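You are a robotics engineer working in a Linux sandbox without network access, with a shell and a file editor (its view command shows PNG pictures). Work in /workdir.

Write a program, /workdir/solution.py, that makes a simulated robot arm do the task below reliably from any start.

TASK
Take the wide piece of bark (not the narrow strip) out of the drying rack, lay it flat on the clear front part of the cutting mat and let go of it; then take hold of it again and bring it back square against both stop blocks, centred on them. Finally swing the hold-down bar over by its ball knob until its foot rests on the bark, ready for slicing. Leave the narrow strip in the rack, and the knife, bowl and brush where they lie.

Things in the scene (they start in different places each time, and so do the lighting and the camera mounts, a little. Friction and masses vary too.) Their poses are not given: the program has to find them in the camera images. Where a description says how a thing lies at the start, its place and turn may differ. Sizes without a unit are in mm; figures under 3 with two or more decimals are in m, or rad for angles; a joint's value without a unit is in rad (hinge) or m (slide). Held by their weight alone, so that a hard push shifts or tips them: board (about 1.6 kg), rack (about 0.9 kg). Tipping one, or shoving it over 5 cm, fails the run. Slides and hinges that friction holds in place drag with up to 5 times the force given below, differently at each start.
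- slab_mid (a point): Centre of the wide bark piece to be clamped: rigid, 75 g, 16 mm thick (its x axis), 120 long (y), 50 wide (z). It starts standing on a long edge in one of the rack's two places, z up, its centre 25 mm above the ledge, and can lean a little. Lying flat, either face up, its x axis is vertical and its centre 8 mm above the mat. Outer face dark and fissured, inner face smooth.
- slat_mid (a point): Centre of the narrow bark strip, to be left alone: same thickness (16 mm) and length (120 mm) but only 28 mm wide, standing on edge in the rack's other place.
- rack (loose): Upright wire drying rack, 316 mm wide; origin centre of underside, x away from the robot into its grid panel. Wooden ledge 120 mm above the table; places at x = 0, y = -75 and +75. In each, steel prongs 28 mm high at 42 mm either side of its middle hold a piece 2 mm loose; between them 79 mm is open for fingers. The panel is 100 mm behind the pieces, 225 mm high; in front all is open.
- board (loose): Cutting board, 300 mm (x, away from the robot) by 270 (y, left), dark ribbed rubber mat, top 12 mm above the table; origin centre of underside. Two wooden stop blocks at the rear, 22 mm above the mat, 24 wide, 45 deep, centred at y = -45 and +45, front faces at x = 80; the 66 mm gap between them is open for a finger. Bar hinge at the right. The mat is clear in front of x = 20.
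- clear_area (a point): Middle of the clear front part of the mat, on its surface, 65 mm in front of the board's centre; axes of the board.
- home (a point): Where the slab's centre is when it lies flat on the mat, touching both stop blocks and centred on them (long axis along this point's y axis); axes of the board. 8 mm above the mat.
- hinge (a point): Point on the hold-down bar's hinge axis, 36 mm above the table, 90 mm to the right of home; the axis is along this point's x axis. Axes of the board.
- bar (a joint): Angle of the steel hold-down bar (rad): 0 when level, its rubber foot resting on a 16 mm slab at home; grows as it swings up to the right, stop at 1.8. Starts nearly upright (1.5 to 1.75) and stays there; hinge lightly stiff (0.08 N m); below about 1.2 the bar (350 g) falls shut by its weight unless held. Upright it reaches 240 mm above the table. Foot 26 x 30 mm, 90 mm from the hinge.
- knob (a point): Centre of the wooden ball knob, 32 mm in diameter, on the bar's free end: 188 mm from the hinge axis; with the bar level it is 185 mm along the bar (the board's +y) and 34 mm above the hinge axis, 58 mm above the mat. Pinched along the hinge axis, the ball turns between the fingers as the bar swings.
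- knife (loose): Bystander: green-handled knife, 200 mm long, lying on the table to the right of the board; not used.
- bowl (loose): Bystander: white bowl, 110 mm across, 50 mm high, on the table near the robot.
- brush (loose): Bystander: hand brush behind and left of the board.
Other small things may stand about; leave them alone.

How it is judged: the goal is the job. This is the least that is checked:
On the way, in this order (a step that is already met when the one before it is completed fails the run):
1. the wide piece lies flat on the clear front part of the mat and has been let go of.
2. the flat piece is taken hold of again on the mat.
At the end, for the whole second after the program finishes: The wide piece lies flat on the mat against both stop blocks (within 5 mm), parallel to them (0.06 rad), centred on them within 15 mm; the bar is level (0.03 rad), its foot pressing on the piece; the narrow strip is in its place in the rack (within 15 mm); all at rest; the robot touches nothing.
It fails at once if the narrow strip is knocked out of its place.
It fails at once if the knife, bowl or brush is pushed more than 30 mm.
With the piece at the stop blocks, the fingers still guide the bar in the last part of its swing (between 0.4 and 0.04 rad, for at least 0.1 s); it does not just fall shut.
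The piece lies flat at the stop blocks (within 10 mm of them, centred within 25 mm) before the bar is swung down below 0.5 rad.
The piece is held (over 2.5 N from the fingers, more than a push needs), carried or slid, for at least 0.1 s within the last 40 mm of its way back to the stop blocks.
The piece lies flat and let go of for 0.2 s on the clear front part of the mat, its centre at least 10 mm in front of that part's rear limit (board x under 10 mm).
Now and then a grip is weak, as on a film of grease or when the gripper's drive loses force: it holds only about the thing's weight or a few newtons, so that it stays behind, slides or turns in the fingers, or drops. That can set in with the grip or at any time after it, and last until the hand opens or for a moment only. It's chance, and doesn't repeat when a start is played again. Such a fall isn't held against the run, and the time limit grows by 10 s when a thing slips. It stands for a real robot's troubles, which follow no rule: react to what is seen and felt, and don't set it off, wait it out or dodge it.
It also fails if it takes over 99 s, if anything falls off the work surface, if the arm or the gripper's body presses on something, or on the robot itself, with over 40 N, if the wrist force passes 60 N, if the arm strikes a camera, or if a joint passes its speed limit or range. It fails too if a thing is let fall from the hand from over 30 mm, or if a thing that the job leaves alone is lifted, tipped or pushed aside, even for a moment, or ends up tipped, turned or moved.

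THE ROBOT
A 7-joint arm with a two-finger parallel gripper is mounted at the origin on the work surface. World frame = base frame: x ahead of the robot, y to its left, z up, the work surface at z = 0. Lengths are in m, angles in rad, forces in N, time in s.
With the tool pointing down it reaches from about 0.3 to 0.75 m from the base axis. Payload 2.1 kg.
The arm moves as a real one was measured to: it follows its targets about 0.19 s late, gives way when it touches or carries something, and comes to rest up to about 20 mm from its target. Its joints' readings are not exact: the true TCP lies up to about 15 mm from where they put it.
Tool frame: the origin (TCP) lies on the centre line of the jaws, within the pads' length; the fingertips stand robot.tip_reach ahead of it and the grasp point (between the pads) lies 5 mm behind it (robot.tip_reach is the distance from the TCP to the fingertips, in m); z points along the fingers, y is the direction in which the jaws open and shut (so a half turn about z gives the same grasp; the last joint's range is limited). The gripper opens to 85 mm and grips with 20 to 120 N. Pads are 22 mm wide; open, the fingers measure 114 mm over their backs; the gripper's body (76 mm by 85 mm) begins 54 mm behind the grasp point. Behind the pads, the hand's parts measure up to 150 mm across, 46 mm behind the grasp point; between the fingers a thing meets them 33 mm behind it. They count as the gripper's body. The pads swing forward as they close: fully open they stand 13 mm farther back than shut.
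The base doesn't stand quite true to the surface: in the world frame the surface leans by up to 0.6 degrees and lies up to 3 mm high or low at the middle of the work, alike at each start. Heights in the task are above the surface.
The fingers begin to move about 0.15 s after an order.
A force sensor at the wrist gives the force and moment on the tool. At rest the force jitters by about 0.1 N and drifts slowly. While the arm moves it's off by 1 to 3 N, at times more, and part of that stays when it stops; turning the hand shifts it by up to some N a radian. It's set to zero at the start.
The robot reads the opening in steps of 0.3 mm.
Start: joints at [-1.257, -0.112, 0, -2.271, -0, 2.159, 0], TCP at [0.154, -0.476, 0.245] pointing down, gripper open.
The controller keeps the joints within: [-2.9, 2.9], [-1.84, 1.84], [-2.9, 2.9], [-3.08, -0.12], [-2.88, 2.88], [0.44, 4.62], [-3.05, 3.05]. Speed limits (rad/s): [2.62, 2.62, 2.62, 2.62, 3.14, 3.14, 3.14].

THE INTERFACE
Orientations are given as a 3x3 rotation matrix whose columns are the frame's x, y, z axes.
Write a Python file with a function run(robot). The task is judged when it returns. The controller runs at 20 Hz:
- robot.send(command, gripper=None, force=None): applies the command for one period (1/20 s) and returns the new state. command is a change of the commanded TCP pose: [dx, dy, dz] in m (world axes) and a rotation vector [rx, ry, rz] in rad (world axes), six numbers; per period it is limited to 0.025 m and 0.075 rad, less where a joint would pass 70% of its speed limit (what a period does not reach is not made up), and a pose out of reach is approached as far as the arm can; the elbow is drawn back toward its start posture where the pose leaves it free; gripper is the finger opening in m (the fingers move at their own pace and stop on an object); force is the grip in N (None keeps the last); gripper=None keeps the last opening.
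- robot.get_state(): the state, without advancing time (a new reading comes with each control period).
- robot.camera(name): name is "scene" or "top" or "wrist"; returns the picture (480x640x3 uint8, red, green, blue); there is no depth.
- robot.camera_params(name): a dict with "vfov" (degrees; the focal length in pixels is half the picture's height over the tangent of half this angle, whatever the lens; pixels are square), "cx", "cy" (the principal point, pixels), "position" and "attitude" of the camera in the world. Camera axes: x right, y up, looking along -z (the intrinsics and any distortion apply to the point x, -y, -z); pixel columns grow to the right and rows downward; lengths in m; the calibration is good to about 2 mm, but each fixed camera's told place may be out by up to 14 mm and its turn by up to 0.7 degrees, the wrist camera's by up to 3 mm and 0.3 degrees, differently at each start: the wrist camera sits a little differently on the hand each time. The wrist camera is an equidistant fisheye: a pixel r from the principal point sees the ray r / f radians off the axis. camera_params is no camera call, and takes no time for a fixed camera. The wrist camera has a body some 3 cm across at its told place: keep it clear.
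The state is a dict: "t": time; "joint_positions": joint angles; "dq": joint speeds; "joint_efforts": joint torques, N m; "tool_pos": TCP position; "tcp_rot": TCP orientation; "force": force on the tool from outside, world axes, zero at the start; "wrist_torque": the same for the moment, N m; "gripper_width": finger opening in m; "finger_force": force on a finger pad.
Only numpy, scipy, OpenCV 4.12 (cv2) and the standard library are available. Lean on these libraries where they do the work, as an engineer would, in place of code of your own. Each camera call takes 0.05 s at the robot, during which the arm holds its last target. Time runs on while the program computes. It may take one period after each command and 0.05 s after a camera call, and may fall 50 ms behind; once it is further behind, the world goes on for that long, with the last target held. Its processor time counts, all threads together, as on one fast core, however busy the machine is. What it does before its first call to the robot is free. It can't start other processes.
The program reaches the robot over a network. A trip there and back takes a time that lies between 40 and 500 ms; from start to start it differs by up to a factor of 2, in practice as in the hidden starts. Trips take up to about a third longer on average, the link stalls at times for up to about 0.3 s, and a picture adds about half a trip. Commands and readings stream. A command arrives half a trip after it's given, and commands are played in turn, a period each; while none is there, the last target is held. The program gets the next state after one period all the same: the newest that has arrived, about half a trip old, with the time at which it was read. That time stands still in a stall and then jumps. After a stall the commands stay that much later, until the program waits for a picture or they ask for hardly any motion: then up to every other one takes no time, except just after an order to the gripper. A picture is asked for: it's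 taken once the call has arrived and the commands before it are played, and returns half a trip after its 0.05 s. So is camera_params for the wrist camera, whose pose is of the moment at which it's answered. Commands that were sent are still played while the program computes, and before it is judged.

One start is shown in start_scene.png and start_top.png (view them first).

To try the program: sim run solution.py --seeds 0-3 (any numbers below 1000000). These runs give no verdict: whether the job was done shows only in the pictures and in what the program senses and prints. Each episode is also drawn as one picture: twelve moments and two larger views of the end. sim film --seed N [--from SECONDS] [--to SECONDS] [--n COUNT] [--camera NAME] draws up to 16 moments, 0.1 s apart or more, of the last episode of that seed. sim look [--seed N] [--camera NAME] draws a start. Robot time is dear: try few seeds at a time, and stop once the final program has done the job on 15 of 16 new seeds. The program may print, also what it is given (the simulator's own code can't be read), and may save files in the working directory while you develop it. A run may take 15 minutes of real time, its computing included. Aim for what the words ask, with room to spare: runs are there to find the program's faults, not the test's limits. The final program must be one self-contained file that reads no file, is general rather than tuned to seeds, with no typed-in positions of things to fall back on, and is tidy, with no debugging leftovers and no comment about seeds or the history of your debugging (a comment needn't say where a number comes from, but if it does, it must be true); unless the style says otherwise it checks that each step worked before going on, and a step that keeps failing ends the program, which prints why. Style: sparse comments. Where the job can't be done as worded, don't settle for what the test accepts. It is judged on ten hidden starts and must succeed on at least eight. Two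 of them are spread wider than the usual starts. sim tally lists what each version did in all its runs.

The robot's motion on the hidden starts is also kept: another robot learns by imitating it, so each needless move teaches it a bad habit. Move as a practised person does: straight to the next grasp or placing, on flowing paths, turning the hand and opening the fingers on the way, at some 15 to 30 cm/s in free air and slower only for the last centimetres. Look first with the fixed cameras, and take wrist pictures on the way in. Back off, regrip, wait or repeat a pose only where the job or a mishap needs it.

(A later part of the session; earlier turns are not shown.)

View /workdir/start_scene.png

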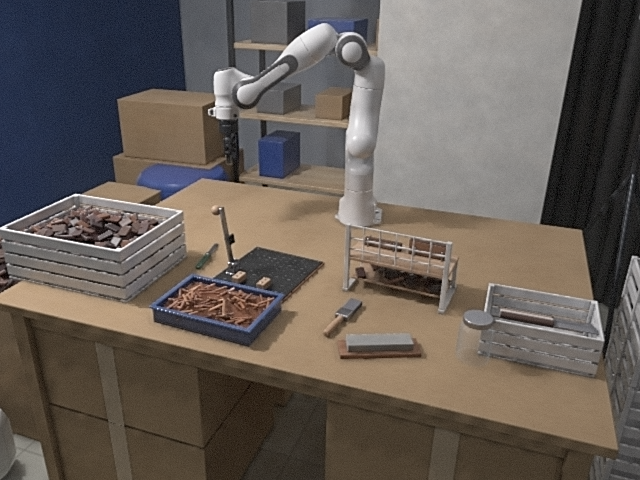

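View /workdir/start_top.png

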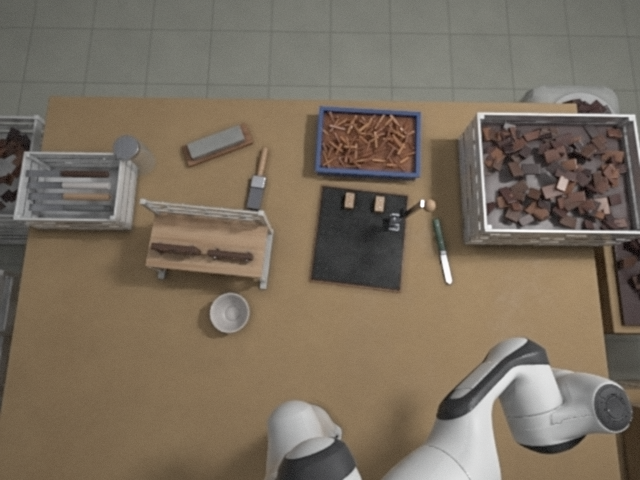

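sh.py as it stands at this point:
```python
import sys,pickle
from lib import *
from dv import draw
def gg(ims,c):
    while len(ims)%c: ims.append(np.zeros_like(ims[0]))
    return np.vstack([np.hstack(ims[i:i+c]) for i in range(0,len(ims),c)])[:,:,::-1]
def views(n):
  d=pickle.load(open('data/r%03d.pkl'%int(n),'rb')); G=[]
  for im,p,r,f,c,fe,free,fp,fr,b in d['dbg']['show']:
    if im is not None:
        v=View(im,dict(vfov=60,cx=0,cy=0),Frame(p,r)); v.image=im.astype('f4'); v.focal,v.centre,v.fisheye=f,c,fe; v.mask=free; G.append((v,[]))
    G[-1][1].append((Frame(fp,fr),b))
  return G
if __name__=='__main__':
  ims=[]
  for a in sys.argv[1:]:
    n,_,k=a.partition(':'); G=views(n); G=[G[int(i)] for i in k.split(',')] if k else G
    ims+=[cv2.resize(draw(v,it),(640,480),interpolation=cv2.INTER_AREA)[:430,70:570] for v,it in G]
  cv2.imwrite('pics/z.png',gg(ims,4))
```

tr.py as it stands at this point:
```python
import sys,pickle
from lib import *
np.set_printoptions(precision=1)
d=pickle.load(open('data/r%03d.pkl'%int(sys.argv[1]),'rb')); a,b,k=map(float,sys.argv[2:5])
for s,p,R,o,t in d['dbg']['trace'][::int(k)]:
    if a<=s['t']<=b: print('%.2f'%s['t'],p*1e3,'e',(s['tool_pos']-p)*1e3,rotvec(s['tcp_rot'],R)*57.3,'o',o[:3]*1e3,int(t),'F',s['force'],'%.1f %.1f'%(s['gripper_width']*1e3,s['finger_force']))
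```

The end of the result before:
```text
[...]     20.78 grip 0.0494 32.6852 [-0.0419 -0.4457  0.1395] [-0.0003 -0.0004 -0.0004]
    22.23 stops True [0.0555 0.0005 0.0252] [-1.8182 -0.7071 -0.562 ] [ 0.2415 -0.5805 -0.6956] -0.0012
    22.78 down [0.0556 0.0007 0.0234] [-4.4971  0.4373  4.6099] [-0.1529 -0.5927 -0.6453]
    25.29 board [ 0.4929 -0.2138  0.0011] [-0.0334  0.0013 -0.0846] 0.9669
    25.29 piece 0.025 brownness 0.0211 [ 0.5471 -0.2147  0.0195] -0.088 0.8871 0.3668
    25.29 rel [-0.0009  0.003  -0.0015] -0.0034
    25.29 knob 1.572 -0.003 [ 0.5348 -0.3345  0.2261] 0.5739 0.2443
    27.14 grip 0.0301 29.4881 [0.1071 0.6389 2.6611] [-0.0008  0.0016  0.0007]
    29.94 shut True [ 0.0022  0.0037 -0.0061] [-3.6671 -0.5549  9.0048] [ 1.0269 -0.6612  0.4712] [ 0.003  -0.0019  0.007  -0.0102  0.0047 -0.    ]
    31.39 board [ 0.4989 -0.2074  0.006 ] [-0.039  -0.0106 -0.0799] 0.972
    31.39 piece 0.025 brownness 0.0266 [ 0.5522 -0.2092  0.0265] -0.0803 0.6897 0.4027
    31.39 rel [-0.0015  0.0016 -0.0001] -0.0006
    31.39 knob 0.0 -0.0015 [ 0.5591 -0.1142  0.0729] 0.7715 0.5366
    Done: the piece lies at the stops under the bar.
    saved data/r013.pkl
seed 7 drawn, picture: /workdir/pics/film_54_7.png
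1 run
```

```bash
cd /workdir; python3 sh.py 11:1,2 12:1,2 13:1,2,3 11:5; python3 tr.py 11 30.8 32 1; sim tally | tail -5
```

View /workdir/pics/z.png

```text
30.80 [658.2 -52.1 102.3] e [ -4.4 -30.8  50.9] [ 0.   0.1 -0. ] o [ 0.1 -1.  -0.4] 0 F [1.4 0.9 1.2] 30.1 30.0
30.86 [658.6 -49.8  96. ] e [ -4.2 -27.3  50. ] [ 0.   0.2 -0. ] o [ 0.1 -1.  -0.4] 0 F [1.3 1.  1.2] 30.1 30.0
30.92 [658.8 -48.3  91.8] e [ -3.9 -23.6  47.1] [ 0.1  0.2 -0. ] o [ 0.1 -1.1 -0.5] 0 F [0.7 0.7 0.3] 30.1 30.0
30.97 [658.8 -47.2  87.5] e [ -3.5 -20.6  45.2] [ 0.1  0.2 -0. ] o [ 0.1 -1.1 -0.5] 0 F [0.5 0.5 0.6] 30.1 30.0
31.02 [658.9 -46.1  83.2] e [ -3.2 -17.7  43.1] [ 0.1  0.2 -0. ] o [ 0.1 -1.1 -0.5] 0 F [1.2 0.3 1.1] 30.1 30.1
31.06 [659.  -45.   78.8] e [ -2.9 -15.6  41.7] [ 0.1  0.2 -0. ] o [ 0.1 -1.1 -0.5] 0 F [0.3 0.7 0.5] 30.1 30.1
31.12 [659.  -44.1  75.1] e [ -2.5 -12.3  37.1] [ 0.1  0.2 -0. ] o [ 0.1 -1.1 -0.5] 0 F [0.2 0.5 0.2] 30.1 30.0
31.17 [659.1 -43.5  72.6] e [-2.2 -9.8 32.6] [ 0.1  0.2 -0. ] o [ 0.1 -1.1 -0.5] 0 F [ 0.7  0.1 -0.1] 30.1 30.0
31.22 [659.1 -43.1  71.1] e [-1.9 -7.6 28. ] [ 0.1  0.2 -0. ] o [ 0.1 -1.1 -0.5] 0 F [ 0.5 -0.5 -1.4] 30.1 30.1
31.27 [659.1 -42.7  69.7] e [-1.8 -5.9 23.9] [0.1 0.2 0. ] o [ 0.1 -1.1 -0.5] 0 F [ 0.4 -0.4 -1. ] 30.7 8.7
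31.32 [659.1 -42.4  68.4] e [-1.3 -4.7 20.4] [0.1 0.2 0. ] o [ 0.1 -1.1 -0.5] 0 F [ 2.2 -0.2 -0.1] 37.4 0.0
31.37 [659.1 -42.4  68.4] e [-0.8 -3.5 16. ] [0.2 0.1 0. ] o [ 0.1 -1.1 -0.5] 0 F [ 2.3 -0.9  0.2] 44.6 0.0
31.42 [659.1 -42.4  70. ] e [-0.4 -2.6 10.6] [0.2 0.1 0. ] o [ 0.1 -1.  -0.6] 1 F [ 1.5  0.7 -0.6] 52.2 0.0
31.47 [659.1 -42.4  71.6] e [-0.2 -1.9  5.8] [0.2 0.1 0. ] o [ 0.1 -0.9 -0.6] 1 F [ 1.5 -0.2 -0.7] 59.1 0.0
31.51 [659.1 -42.4  75. ] e [-0.  -1.4  0.4] [0.2 0.  0. ] o [ 0.1 -0.9 -0.6] 1 F [ 1.2 -0.3 -0.3] 60.0 0.0
31.57 [659.1 -42.4  80. ] e [ 0.1 -0.9 -6.8] [0.2 0.  0. ] o [ 0.1 -0.9 -0.5] 1 F [ 0.9 -0.4 -0.2] 60.0 0.0
31.61 [659.1 -42.4  86.5] e [  0.2  -0.7 -14.5] [0.2 0.  0. ] o [ 0.1 -0.9 -0.4] 1 F [ 1.2 -0.1 -0.2] 60.0 0.0
31.67 [659.1 -42.4  94.5] e [  0.2  -0.4 -23.5] [0.2 0.  0. ] o [ 0.2 -0.9 -0.4] 1 F [ 1.  -0.4 -0.9] 60.5 0.0
31.72 [659.1 -43.4 103.3] e [  0.3   0.5 -32.4] [0.2 0.  0. ] o [ 0.2 -0.8 -0.5] 1 F [ 1.6 -0.   0.6] 66.7 0.0
31.77 [658.9 -45.7 112.1] e [  0.5   2.9 -40.8] [ 0.2 -0.   0. ] o [ 0.2 -0.8 -0.4] 1 F [ 1.2 -0.6 -0.8] 68.1 0.0
31.82 [658.7 -49.6 120.8] e [  1.2   6.8 -48.2] [ 0.2 -0.1  0. ] o [ 0.3 -0.9 -0.4] 1 F [ 1.3  0.  -1. ] 68.1 0.0
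31.87 [658.4 -55.2 129.6] e [  2.1  12.3 -54.1] [ 0.2 -0.2  0. ] o [ 0.4 -0.9 -0.4] 1 F [ 1. -0. -1.] 68.1 0.0
31.92 [658.  -62.1 137.9] e [  2.7  19.1 -57.8] [ 0.2 -0.3  0. ] o [ 0.5 -1.  -0.4] 1 F [ 1.7 -0.4 -1.2] 68.1 0.0
31.97 [657.6 -68.8 144.6] e [  3.   25.6 -58.3] [ 0.1 -0.3  0. ] o [ 0.5 -1.  -0.4] 1 F [ 2.6  0.3 -0.9] 68.1 0.0
version 7, dev.py: 4 runs, on seeds 1-4; peak wrist force 11 N, highest fall 0 mm, largest shift of a thing to be left alone 0 mm
version 8, inj5.py: 1 runs, on seeds 5; peak wrist force 9 N, highest fall 171 mm, largest shift of a thing to be left alone 0 mm
version 9, inj6.py: 1 runs, on seeds 6; peak wrist force 3 N, highest fall 114 mm, largest shift of a thing to be left alone 2 mm
version 10, inj7.py: 1 runs, on seeds 7; peak wrist force 12 N, highest fall 26 mm, largest shift of a thing to be left alone 0 mm
The program as it stands hasn't run.
```

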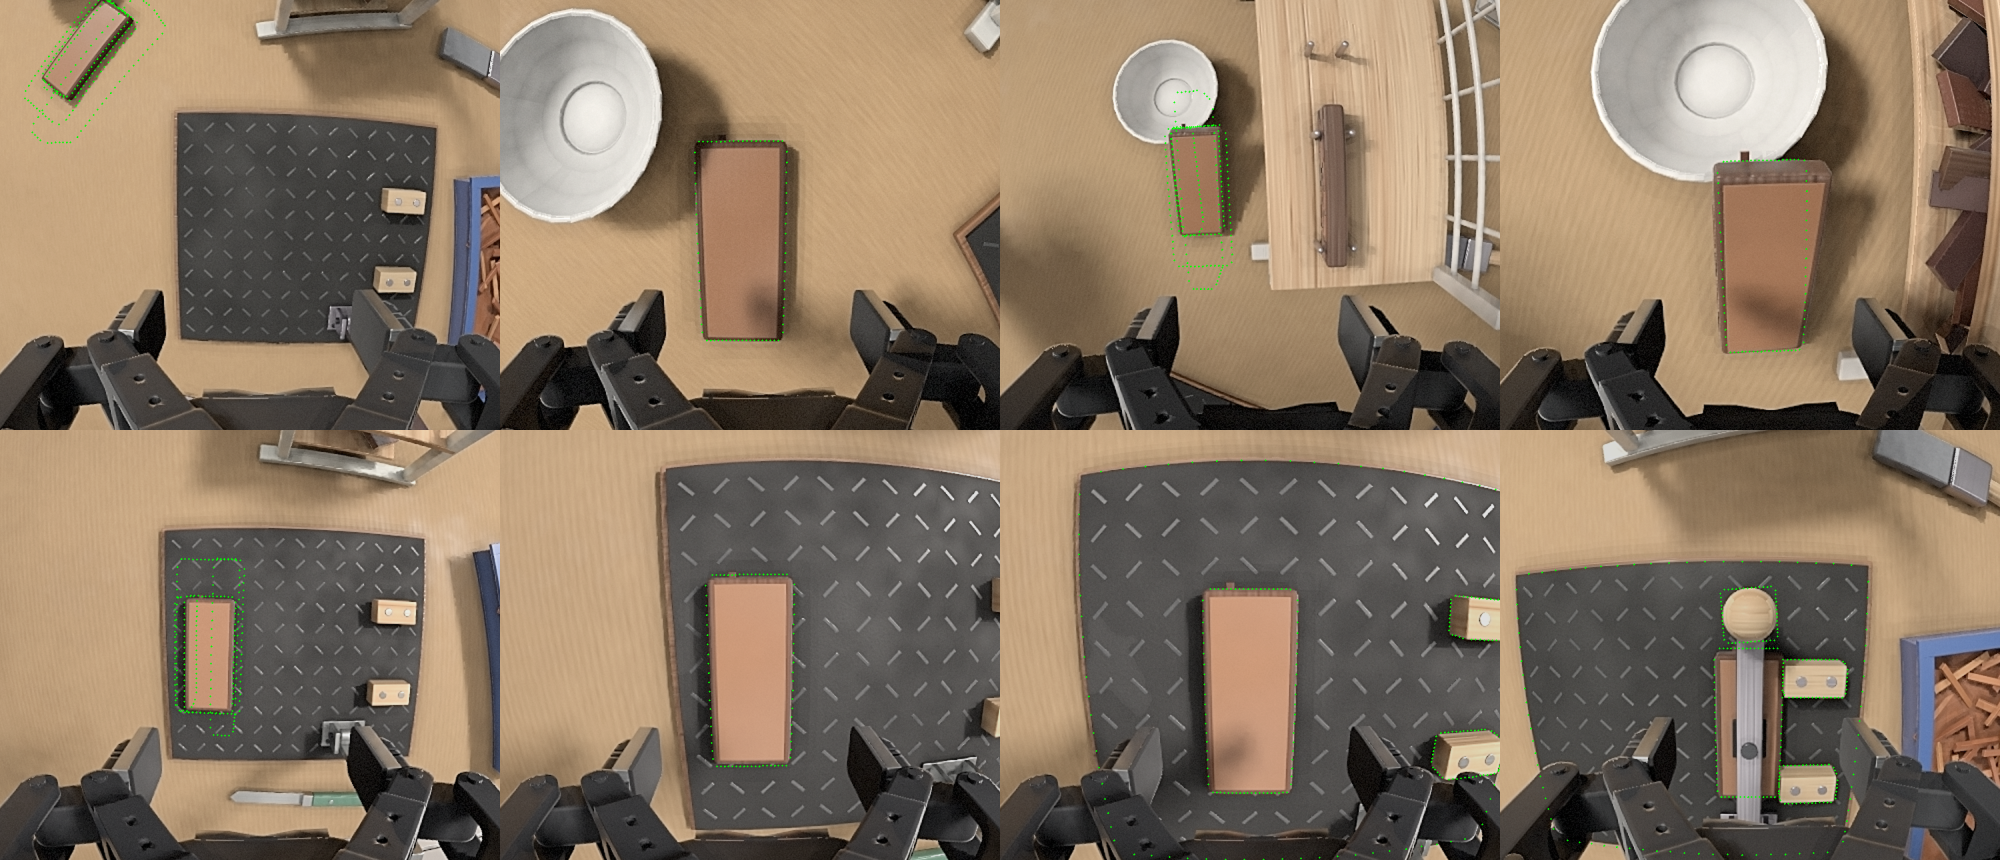

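```bash
cd /workdir; python3 tr.py 5 5.7 7 1; echo; python3 tr.py 10 5.5 7 1; python3 - <<'E'
import pickle,glob
for f in sorted(glob.glob('data/r*.pkl'))[1:]:
    d=pickle.load(open(f,'rb'));o=[];last=None
    for u,g,s in d['log']:
        k=round(s['finger_force']/6)
        if k!=last: o.append('%.1f:%d/%.0f'%(s['t'],s['finger_force'],s['gripper_width']*1e3))
        last=k
    print(f,*o)
E
```

```text
5.70 [441.5  80.9 154.5] e [-0.1  0.7  0.1] [0.1 0.2 0.1] o [ 0.  -1.5  3.3] 1 F [-0.1 -0.6  0.2] 29.0 0.0
5.75 [441.5  80.9 154.5] e [-0.2  0.7 -0.1] [0.1 0.2 0. ] o [ 0.  -1.5  3.3] 0 F [-0.2 -0.8  0.1] 21.5 0.0
5.77 [441.5  80.9 154.5] e [-0.2  0.7 -0.1] [0.1 0.2 0. ] o [ 0.  -1.5  3.3] 0 F [-0.3 -0.8  0.4] 19.0 0.0
5.81 [441.5  80.9 154.5] e [-0.1  0.7  0. ] [0.1 0.1 0. ] o [ 0.  -1.5  3.3] 0 F [ 0.5 -0.6  0.3] 15.3 39.2
5.89 [441.5  80.9 154.5] e [-0.   0.7 -0. ] [0.1 0.1 0. ] o [ 0.  -1.5  3.3] 0 F [-0.2 -0.5  0.8] 15.3 39.5
5.94 [441.5  81.6 156.3] e [ 0.   0.  -1.7] [0.1 0.1 0. ] o [ 0.  -0.8  3.2] 1 F [-0.4 -0.3  0.4] 15.3 39.4
5.99 [441.5  81.6 158. ] e [ 0.   0.  -3.5] [0.1 0.1 0. ] o [ 0.  -0.8  3.2] 1 F [-0.3 -0.4  0.3] 15.3 39.5
6.03 [441.5  81.6 161.6] e [ 0.   0.  -7.1] [0.1 0.  0. ] o [ 0.  -0.8  3.2] 1 F [-0.4 -0.2  0.7] 15.3 39.6
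6.08 [441.5  81.6 167. ] e [ -0.1  -0.  -12.6] [0.1 0.  0. ] o [ 0.  -0.8  3.2] 1 F [-0.3 -0.4  0.9] 15.9 12.6
6.15 [441.5  81.6 174. ] e [ -0.1  -0.  -19.6] [0.1 0.  0. ] o [ 0.  -0.8  3.2] 1 F [-0.3 -0.1  0.4] 15.9 8.0
6.20 [441.5  81.6 182.6] e [ -0.1  -0.  -28.2] [0.1 0.  0. ] o [ 0.  -0.8  3.2] 1 F [ 0.  -0.2  0.3] 15.9 7.8
6.24 [441.5  81.6 192.7] e [ -0.1  -0.  -38.3] [0.1 0.  0. ] o [ 0.  -0.8  3.2] 1 F [-0.3 -0.3  0.2] 15.9 7.8
6.30 [441.5  81.6 204.4] e [ -0.   -0.  -49.8] [0.1 0.  0. ] o [ 0.  -0.8  3.1] 1 F [-0.1 -0.6 -0.7] 15.9 7.6
6.35 [441.5  81.6 216. ] e [  0.1  -0.1 -61.2] [ 0.1 -0.   0.1] o [ 0.  -0.8  2.9] 1 F [-0.4  0.1 -1. ] 15.9 7.6
6.37 [441.7  81.  226.1] e [ -0.    0.6 -71.1] [ 0.1 -0.1  0.1] o [ 0.1 -0.8  2.6] 1 F [-0.3  0.1 -1.2] 15.9 7.5
6.41 [442.3  79.1 235.1] e [ -0.5   2.4 -78.8] [ 0.1 -0.1  0.1] o [ 0.1 -0.8  2. ] 1 F [-0.5 -0.7 -1.9] 15.9 7.2
6.50 [443.3  75.9 243.1] e [ -1.3   5.1 -80. ] [ 0.  -0.3  0. ] o [ 0.1 -0.9  1.8] 1 F [-0.4 -1.  -1.8] 15.9 5.7
6.53 [444.7  71.4 250.3] e [ -2.5   9.3 -84.3] [-0.  -0.4  0. ] o [ 0.2 -0.9  1.5] 1 F [ 0.4 -1.3 -2.4] 15.9 5.2
6.58 [446.5  65.5 256.8] e [ -4.   14.7 -82. ] [-0.2 -0.7  0. ] o [ 0.2 -1.   1.3] 1 F [ 0.4 -1.1 -2.4] 15.9 5.2
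6.65 [448.8  58.  262.6] e [ -5.8  21.5 -74.9] [-0.4 -1.2  0. ] o [ 0.2 -1.   1.3] 1 F [-0.8 -1.5 -2.9] 14.0 0.0
6.69 [451.6  48.8 267.8] e [ -8.3  30.4 -70.6] [-0.5 -1.9  0.1] o [ 0.3 -1.1  1.2] 1 F [-0.1 -0.3 -2.1] 7.3 0.0
6.73 [451.6  48.8 267.8] e [ -8.   30.1 -60.8] [-0.6 -2.   0. ] o [ 0.3 -1.2  1.2] 1 F [ 1.5  0.1 -0.8] 1.1 0.0
6.78 [451.6  48.8 267.8] e [ -7.8  29.5 -49.4] [-0.7 -2.1 -0. ] o [ 0.4 -1.2  1.1] 1 F [ 0.5  0.3 -0.4] 0.0 0.0
6.85 [451.6  48.8 267.8] e [ -7.6  27.9 -35.7] [-0.7 -2.2 -0.1] o [ 0.4 -1.3  1.3] 1 F [0.3 0.2 1.1] 0.0 0.0
6.90 [451.6  48.8 267.8] e [ -7.1  25.7 -26.8] [-0.7 -2.2 -0.1] o [ 0.4 -1.3  1.4] 1 F [-1.   0.1  1.2] 0.0 0.0
6.95 [451.6  48.8 267.8] e [ -6.4  22.4 -19. ] [-0.6 -2.1 -0.1] o [ 0.5 -1.3  1.6] 1 F [-0.5  0.5  0.7] 0.0 0.0
7.00 [451.6  48.8 267.8] e [ -5.3  18.  -12.2] [-0.5 -1.8 -0.2] o [ 0.4 -1.3  1.7] 1 F [0.1 0.3 0.3] 0.0 0.0

5.57 [440.8  80.7 156.8] e [0. 1. 0.] [0.1 0.2 0.1] o [-0.2 -1.7  3.3] 1 F [-0.4 -0.4  0. ] 26.5 0.0
5.62 [440.8  80.7 156.8] e [-0.1  1.  -0.2] [0.1 0.2 0.1] o [-0.2 -1.7  3.3] 0 F [-0.4 -0.5  0.2] 19.0 0.0
5.67 [440.8  80.7 156.8] e [ 0.3  0.9 -0. ] [0.1 0.1 0.1] o [-0.2 -1.7  3.3] 0 F [ 0.  -0.7  0.1] 15.3 39.1
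5.72 [440.8  80.7 156.8] e [ 0.3  0.9 -0.1] [0.1 0.1 0.1] o [-0.2 -1.7  3.3] 0 F [-0.6 -0.5  1.2] 15.3 39.4
5.77 [441.1  81.6 158.5] e [-0.  -0.  -1.8] [0.1 0.1 0.1] o [ 0.2 -0.8  3.2] 1 F [-0.2 -0.6  0.6] 15.3 39.3
5.78 [441.1  81.6 160.3] e [-0.  -0.  -3.5] [0.1 0.1 0.1] o [ 0.2 -0.8  3.2] 1 F [-0.1 -0.6  0.3] 15.3 39.3
5.85 [441.1  81.6 164.1] e [-0.  -0.  -7.3] [0.1 0.1 0.1] o [ 0.2 -0.8  3.2] 1 F [-0.2 -0.6  0.5] 15.3 39.6
5.91 [441.1  81.6 169.7] e [ -0.1  -0.  -13. ] [0.1 0.1 0.1] o [ 0.2 -0.8  3.3] 1 F [ 0.  -0.6 -0.3] 15.6 19.9
5.96 [441.1  81.6 176.9] e [ -0.1  -0.1 -20.4] [0.1 0.1 0.1] o [ 0.1 -0.8  3.2] 1 F [-0.4 -0.3  0.6] 15.9 5.7
6.01 [441.1  81.6 185.8] e [ -0.1  -0.1 -29.3] [0.1 0.1 0. ] o [ 0.1 -0.8  3.2] 1 F [-0.3 -0.4  0.5] 15.9 4.6
6.05 [441.1  81.6 196.3] e [ -0.1  -0.1 -39.7] [0.1 0.1 0. ] o [ 0.1 -0.8  3.2] 1 F [-0.4 -0.3 -0.1] 15.9 4.4
6.09 [441.1  81.6 208.3] e [ -0.1  -0.1 -51.6] [0.1 0.  0.1] o [ 0.1 -0.8  3.1] 1 F [-0.6 -0.3 -0.2] 15.9 4.4
6.17 [441.1  81.6 219.7] e [  0.1  -0.1 -62.3] [ 0.1 -0.   0.1] o [ 0.1 -0.8  3. ] 1 F [-0.3 -0.4 -0.8] 15.9 4.3
6.22 [441.4  80.6 229.5] e [ -0.    0.8 -70.4] [ 0.1 -0.1  0.1] o [ 0.2 -0.8  2.8] 1 F [-0.3 -0.7 -1.6] 15.9 4.0
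6.26 [442.1  78.3 238.2] e [ -0.6   2.9 -76.3] [ 0.1 -0.2  0. ] o [ 0.2 -0.9  2.6] 1 F [-0.4 -1.6 -1.5] 15.9 3.7
6.32 [443.1  74.6 245.9] e [ -1.5   6.1 -78. ] [ 0.  -0.2  0. ] o [ 0.2 -0.9  2.6] 1 F [-0.7 -0.4 -1.6] 15.9 3.0
6.37 [444.5  69.6 252.9] e [ -2.6  10.7 -77.6] [-0.1 -0.4 -0. ] o [ 0.2 -1.   2.6] 1 F [-0.7  1.1 -1.6] 15.9 2.3
6.38 [446.4  63.  259.2] e [ -4.4  17.2 -82.5] [-0.1 -0.7  0. ] o [ 0.3 -1.   2.3] 1 F [-0.7  0.3 -2. ] 15.9 2.7
6.46 [448.7  54.6 264.9] e [ -6.1  24.8 -71.4] [-0.3 -1.2  0. ] o [ 0.3 -1.1  2.3] 1 F [ 0.2  0.1 -0.3] 10.3 0.0
6.52 [448.7  54.6 264.9] e [ -5.7  24.3 -57.7] [-0.5 -1.4 -0. ] o [ 0.4 -1.1  2.4] 1 F [ 0.4 -1.1 -0. ] 1.4 0.0
6.54 [448.7  54.6 264.9] e [ -5.5  24.1 -52. ] [-0.5 -1.4 -0.1] o [ 0.4 -1.2  2.4] 1 F [ 1.4 -0.7  0.2] 0.3 0.0
6.60 [448.7  54.6 264.9] e [ -5.4  23.2 -39.3] [-0.6 -1.5 -0.1] o [ 0.5 -1.3  2.5] 1 F [-0.9 -1.4 -0. ] 0.0 0.0
6.67 [448.7  54.6 264.9] e [ -5.   20.9 -26.7] [-0.6 -1.6 -0.2] o [ 0.5 -1.2  2.4] 1 F [-1.5 -0.5 -0.5] 0.0 0.0
6.71 [448.7  54.6 264.9] e [ -4.6  18.5 -19.9] [-0.5 -1.5 -0.2] o [ 0.5 -1.3  2.6] 1 F [ 0.6  0.8 -0.6] 0.0 0.0
6.75 [448.7  54.6 264.9] e [ -4.   15.3 -13.9] [-0.5 -1.4 -0.2] o [ 0.5 -1.2  2.7] 1 F [0.5 1.  0.3] 0.0 0.0
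6.80 [448.7  54.6 264.9] e [-2.9 10.6 -7.7] [-0.3 -1.1 -0.3] o [ 0.5 -1.2  2.8] 1 F [1.2 0.3 0.8] 0.0 0.0
6.87 [448.7  54.6 264.9] e [-1.4  5.  -2.3] [-0.  -0.8 -0.4] o [ 0.4 -1.   2.9] 1 F [ 0.6 -1.5  1.9] 0.6 0.0
6.92 [448.7  54.6 264.9] e [-1.1  2.7 -0.6] [ 0.1 -0.7 -0.4] o [ 0.4 -0.9  3. ] 1 F [-0.1 -1.3  1.2] 7.3 0.0
6.97 [448.7  54.6 264.9] e [-1.   1.4  0.1] [ 0.1 -0.7 -0.3] o [ 0.3 -0.9  3. ] 1 F [-0.2 -0.9  0.2] 14.5 0.0
data/r001.pkl 0.7:0/85 7.3:4/26 7.3:18/16 7.4:42/15 13.0:0/17 17.3:38/49 17.4:42/49 20.2:1/50 26.0:29/30 27.1:26/26 27.2:0/21
data/r002.pkl 0.6:0/85 6.2:41/15 6.5:34/15 6.6:31/16 11.0:0/18 14.9:32/49 16.3:33/49 16.4:32/49 16.8:0/55 21.1:32/30 24.8:0/34
data/r003.pkl 0.6:0/85
data/r004.pkl 0.6:0/85 6.2:39/15 6.5:23/16 6.6:19/16 10.9:43/15 11.0:0/18 14.3:32/49 14.4:33/49 14.5:32/49 16.5:0/56 20.6:31/30 24.3:0/63
data/r005.pkl 0.7:0/85 5.8:39/15 6.1:12/16 6.2:8/16 6.7:0/14 10.5:39/15 10.8:38/15 13.9:39/15 14.3:0/17 18.2:32/49 18.3:33/49 18.7:32/49 20.9:36/49 21.0:0/56 25.2:9/31 25.3:29/30 29.2:0/34
data/r006.pkl 0.5:0/85 8.1:40/28 8.4:23/29 8.5:0/33 13.2:39/15 17.9:13/16 17.9:0/20 21.2:31/49 21.4:14/50 21.5:3/50 21.5:1/50 21.9:31/49 22.2:37/49 22.2:31/49 22.4:33/49 22.5:0/50 28.4:32/49 30.8:12/50 30.8:0/56 34.5:29/30 37.6:0/36
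data/r007.pkl 0.5:0/85 6.2:39/15 10.9:9/16 10.9:0/21 14.1:32/49 14.2:33/49 14.3:32/49 16.5:33/49 16.7:0/50 20.4:4/39 20.4:31/30 23.5:10/31 23.6:0/39
data/r008.pkl 0.6:0/85 6.0:39/15 10.3:0/17 13.7:27/49 16.4:33/49 16.4:32/49 16.5:0/54 21.0:29/30 24.1:0/32
data/r009.pkl 0.6:0/85 6.0:39/16 10.5:3/16 10.5:0/21 10.6:3/31 10.7:2/37 11.0:3/70 11.2:0/78 14.0:27/49 14.3:11/50 14.3:7/50 14.6:32/49 14.8:33/49 14.9:32/49 15.0:34/49 15.1:32/49 15.2:33/49 15.3:32/49 15.4:33/49 15.5:32/49 15.7:33/49 15.8:32/49 15.9:33/49 16.5:0/55 20.4:29/30 23.5:0/34
data/r010.pkl 0.7:0/85 5.7:39/15 5.9:19/16 6.0:5/16 6.3:2/16 9.7:39/15 10.2:38/15 10.4:39/15 10.5:38/15 11.1:39/15 13.6:0/19 17.1:28/49 19.5:33/49 19.9:0/52 24.2:29/30 27.9:0/32
data/r011.pkl 0.7:0/85 6.4:40/15 8.8:0/18 15.4:31/49 19.5:0/50 22.1:3/56 22.1:32/49 24.6:33/49 25.1:0/54 29.2:29/30 31.3:8/31 31.3:0/37
data/r012.pkl 0.5:0/85 6.5:38/15 6.7:39/15 6.8:38/15 8.0:0/22
data/r013.pkl 0.5:0/85 6.1:31/15 6.2:39/15 9.0:33/15 9.0:30/16 9.4:0/19 14.9:5/50 14.9:31/49 18.1:6/50 18.2:32/49 18.3:0/53 20.7:32/49 20.8:33/49 21.1:32/49 22.7:33/49 23.1:0/53 27.0:3/33 27.1:29/30 30.3:0/36
```

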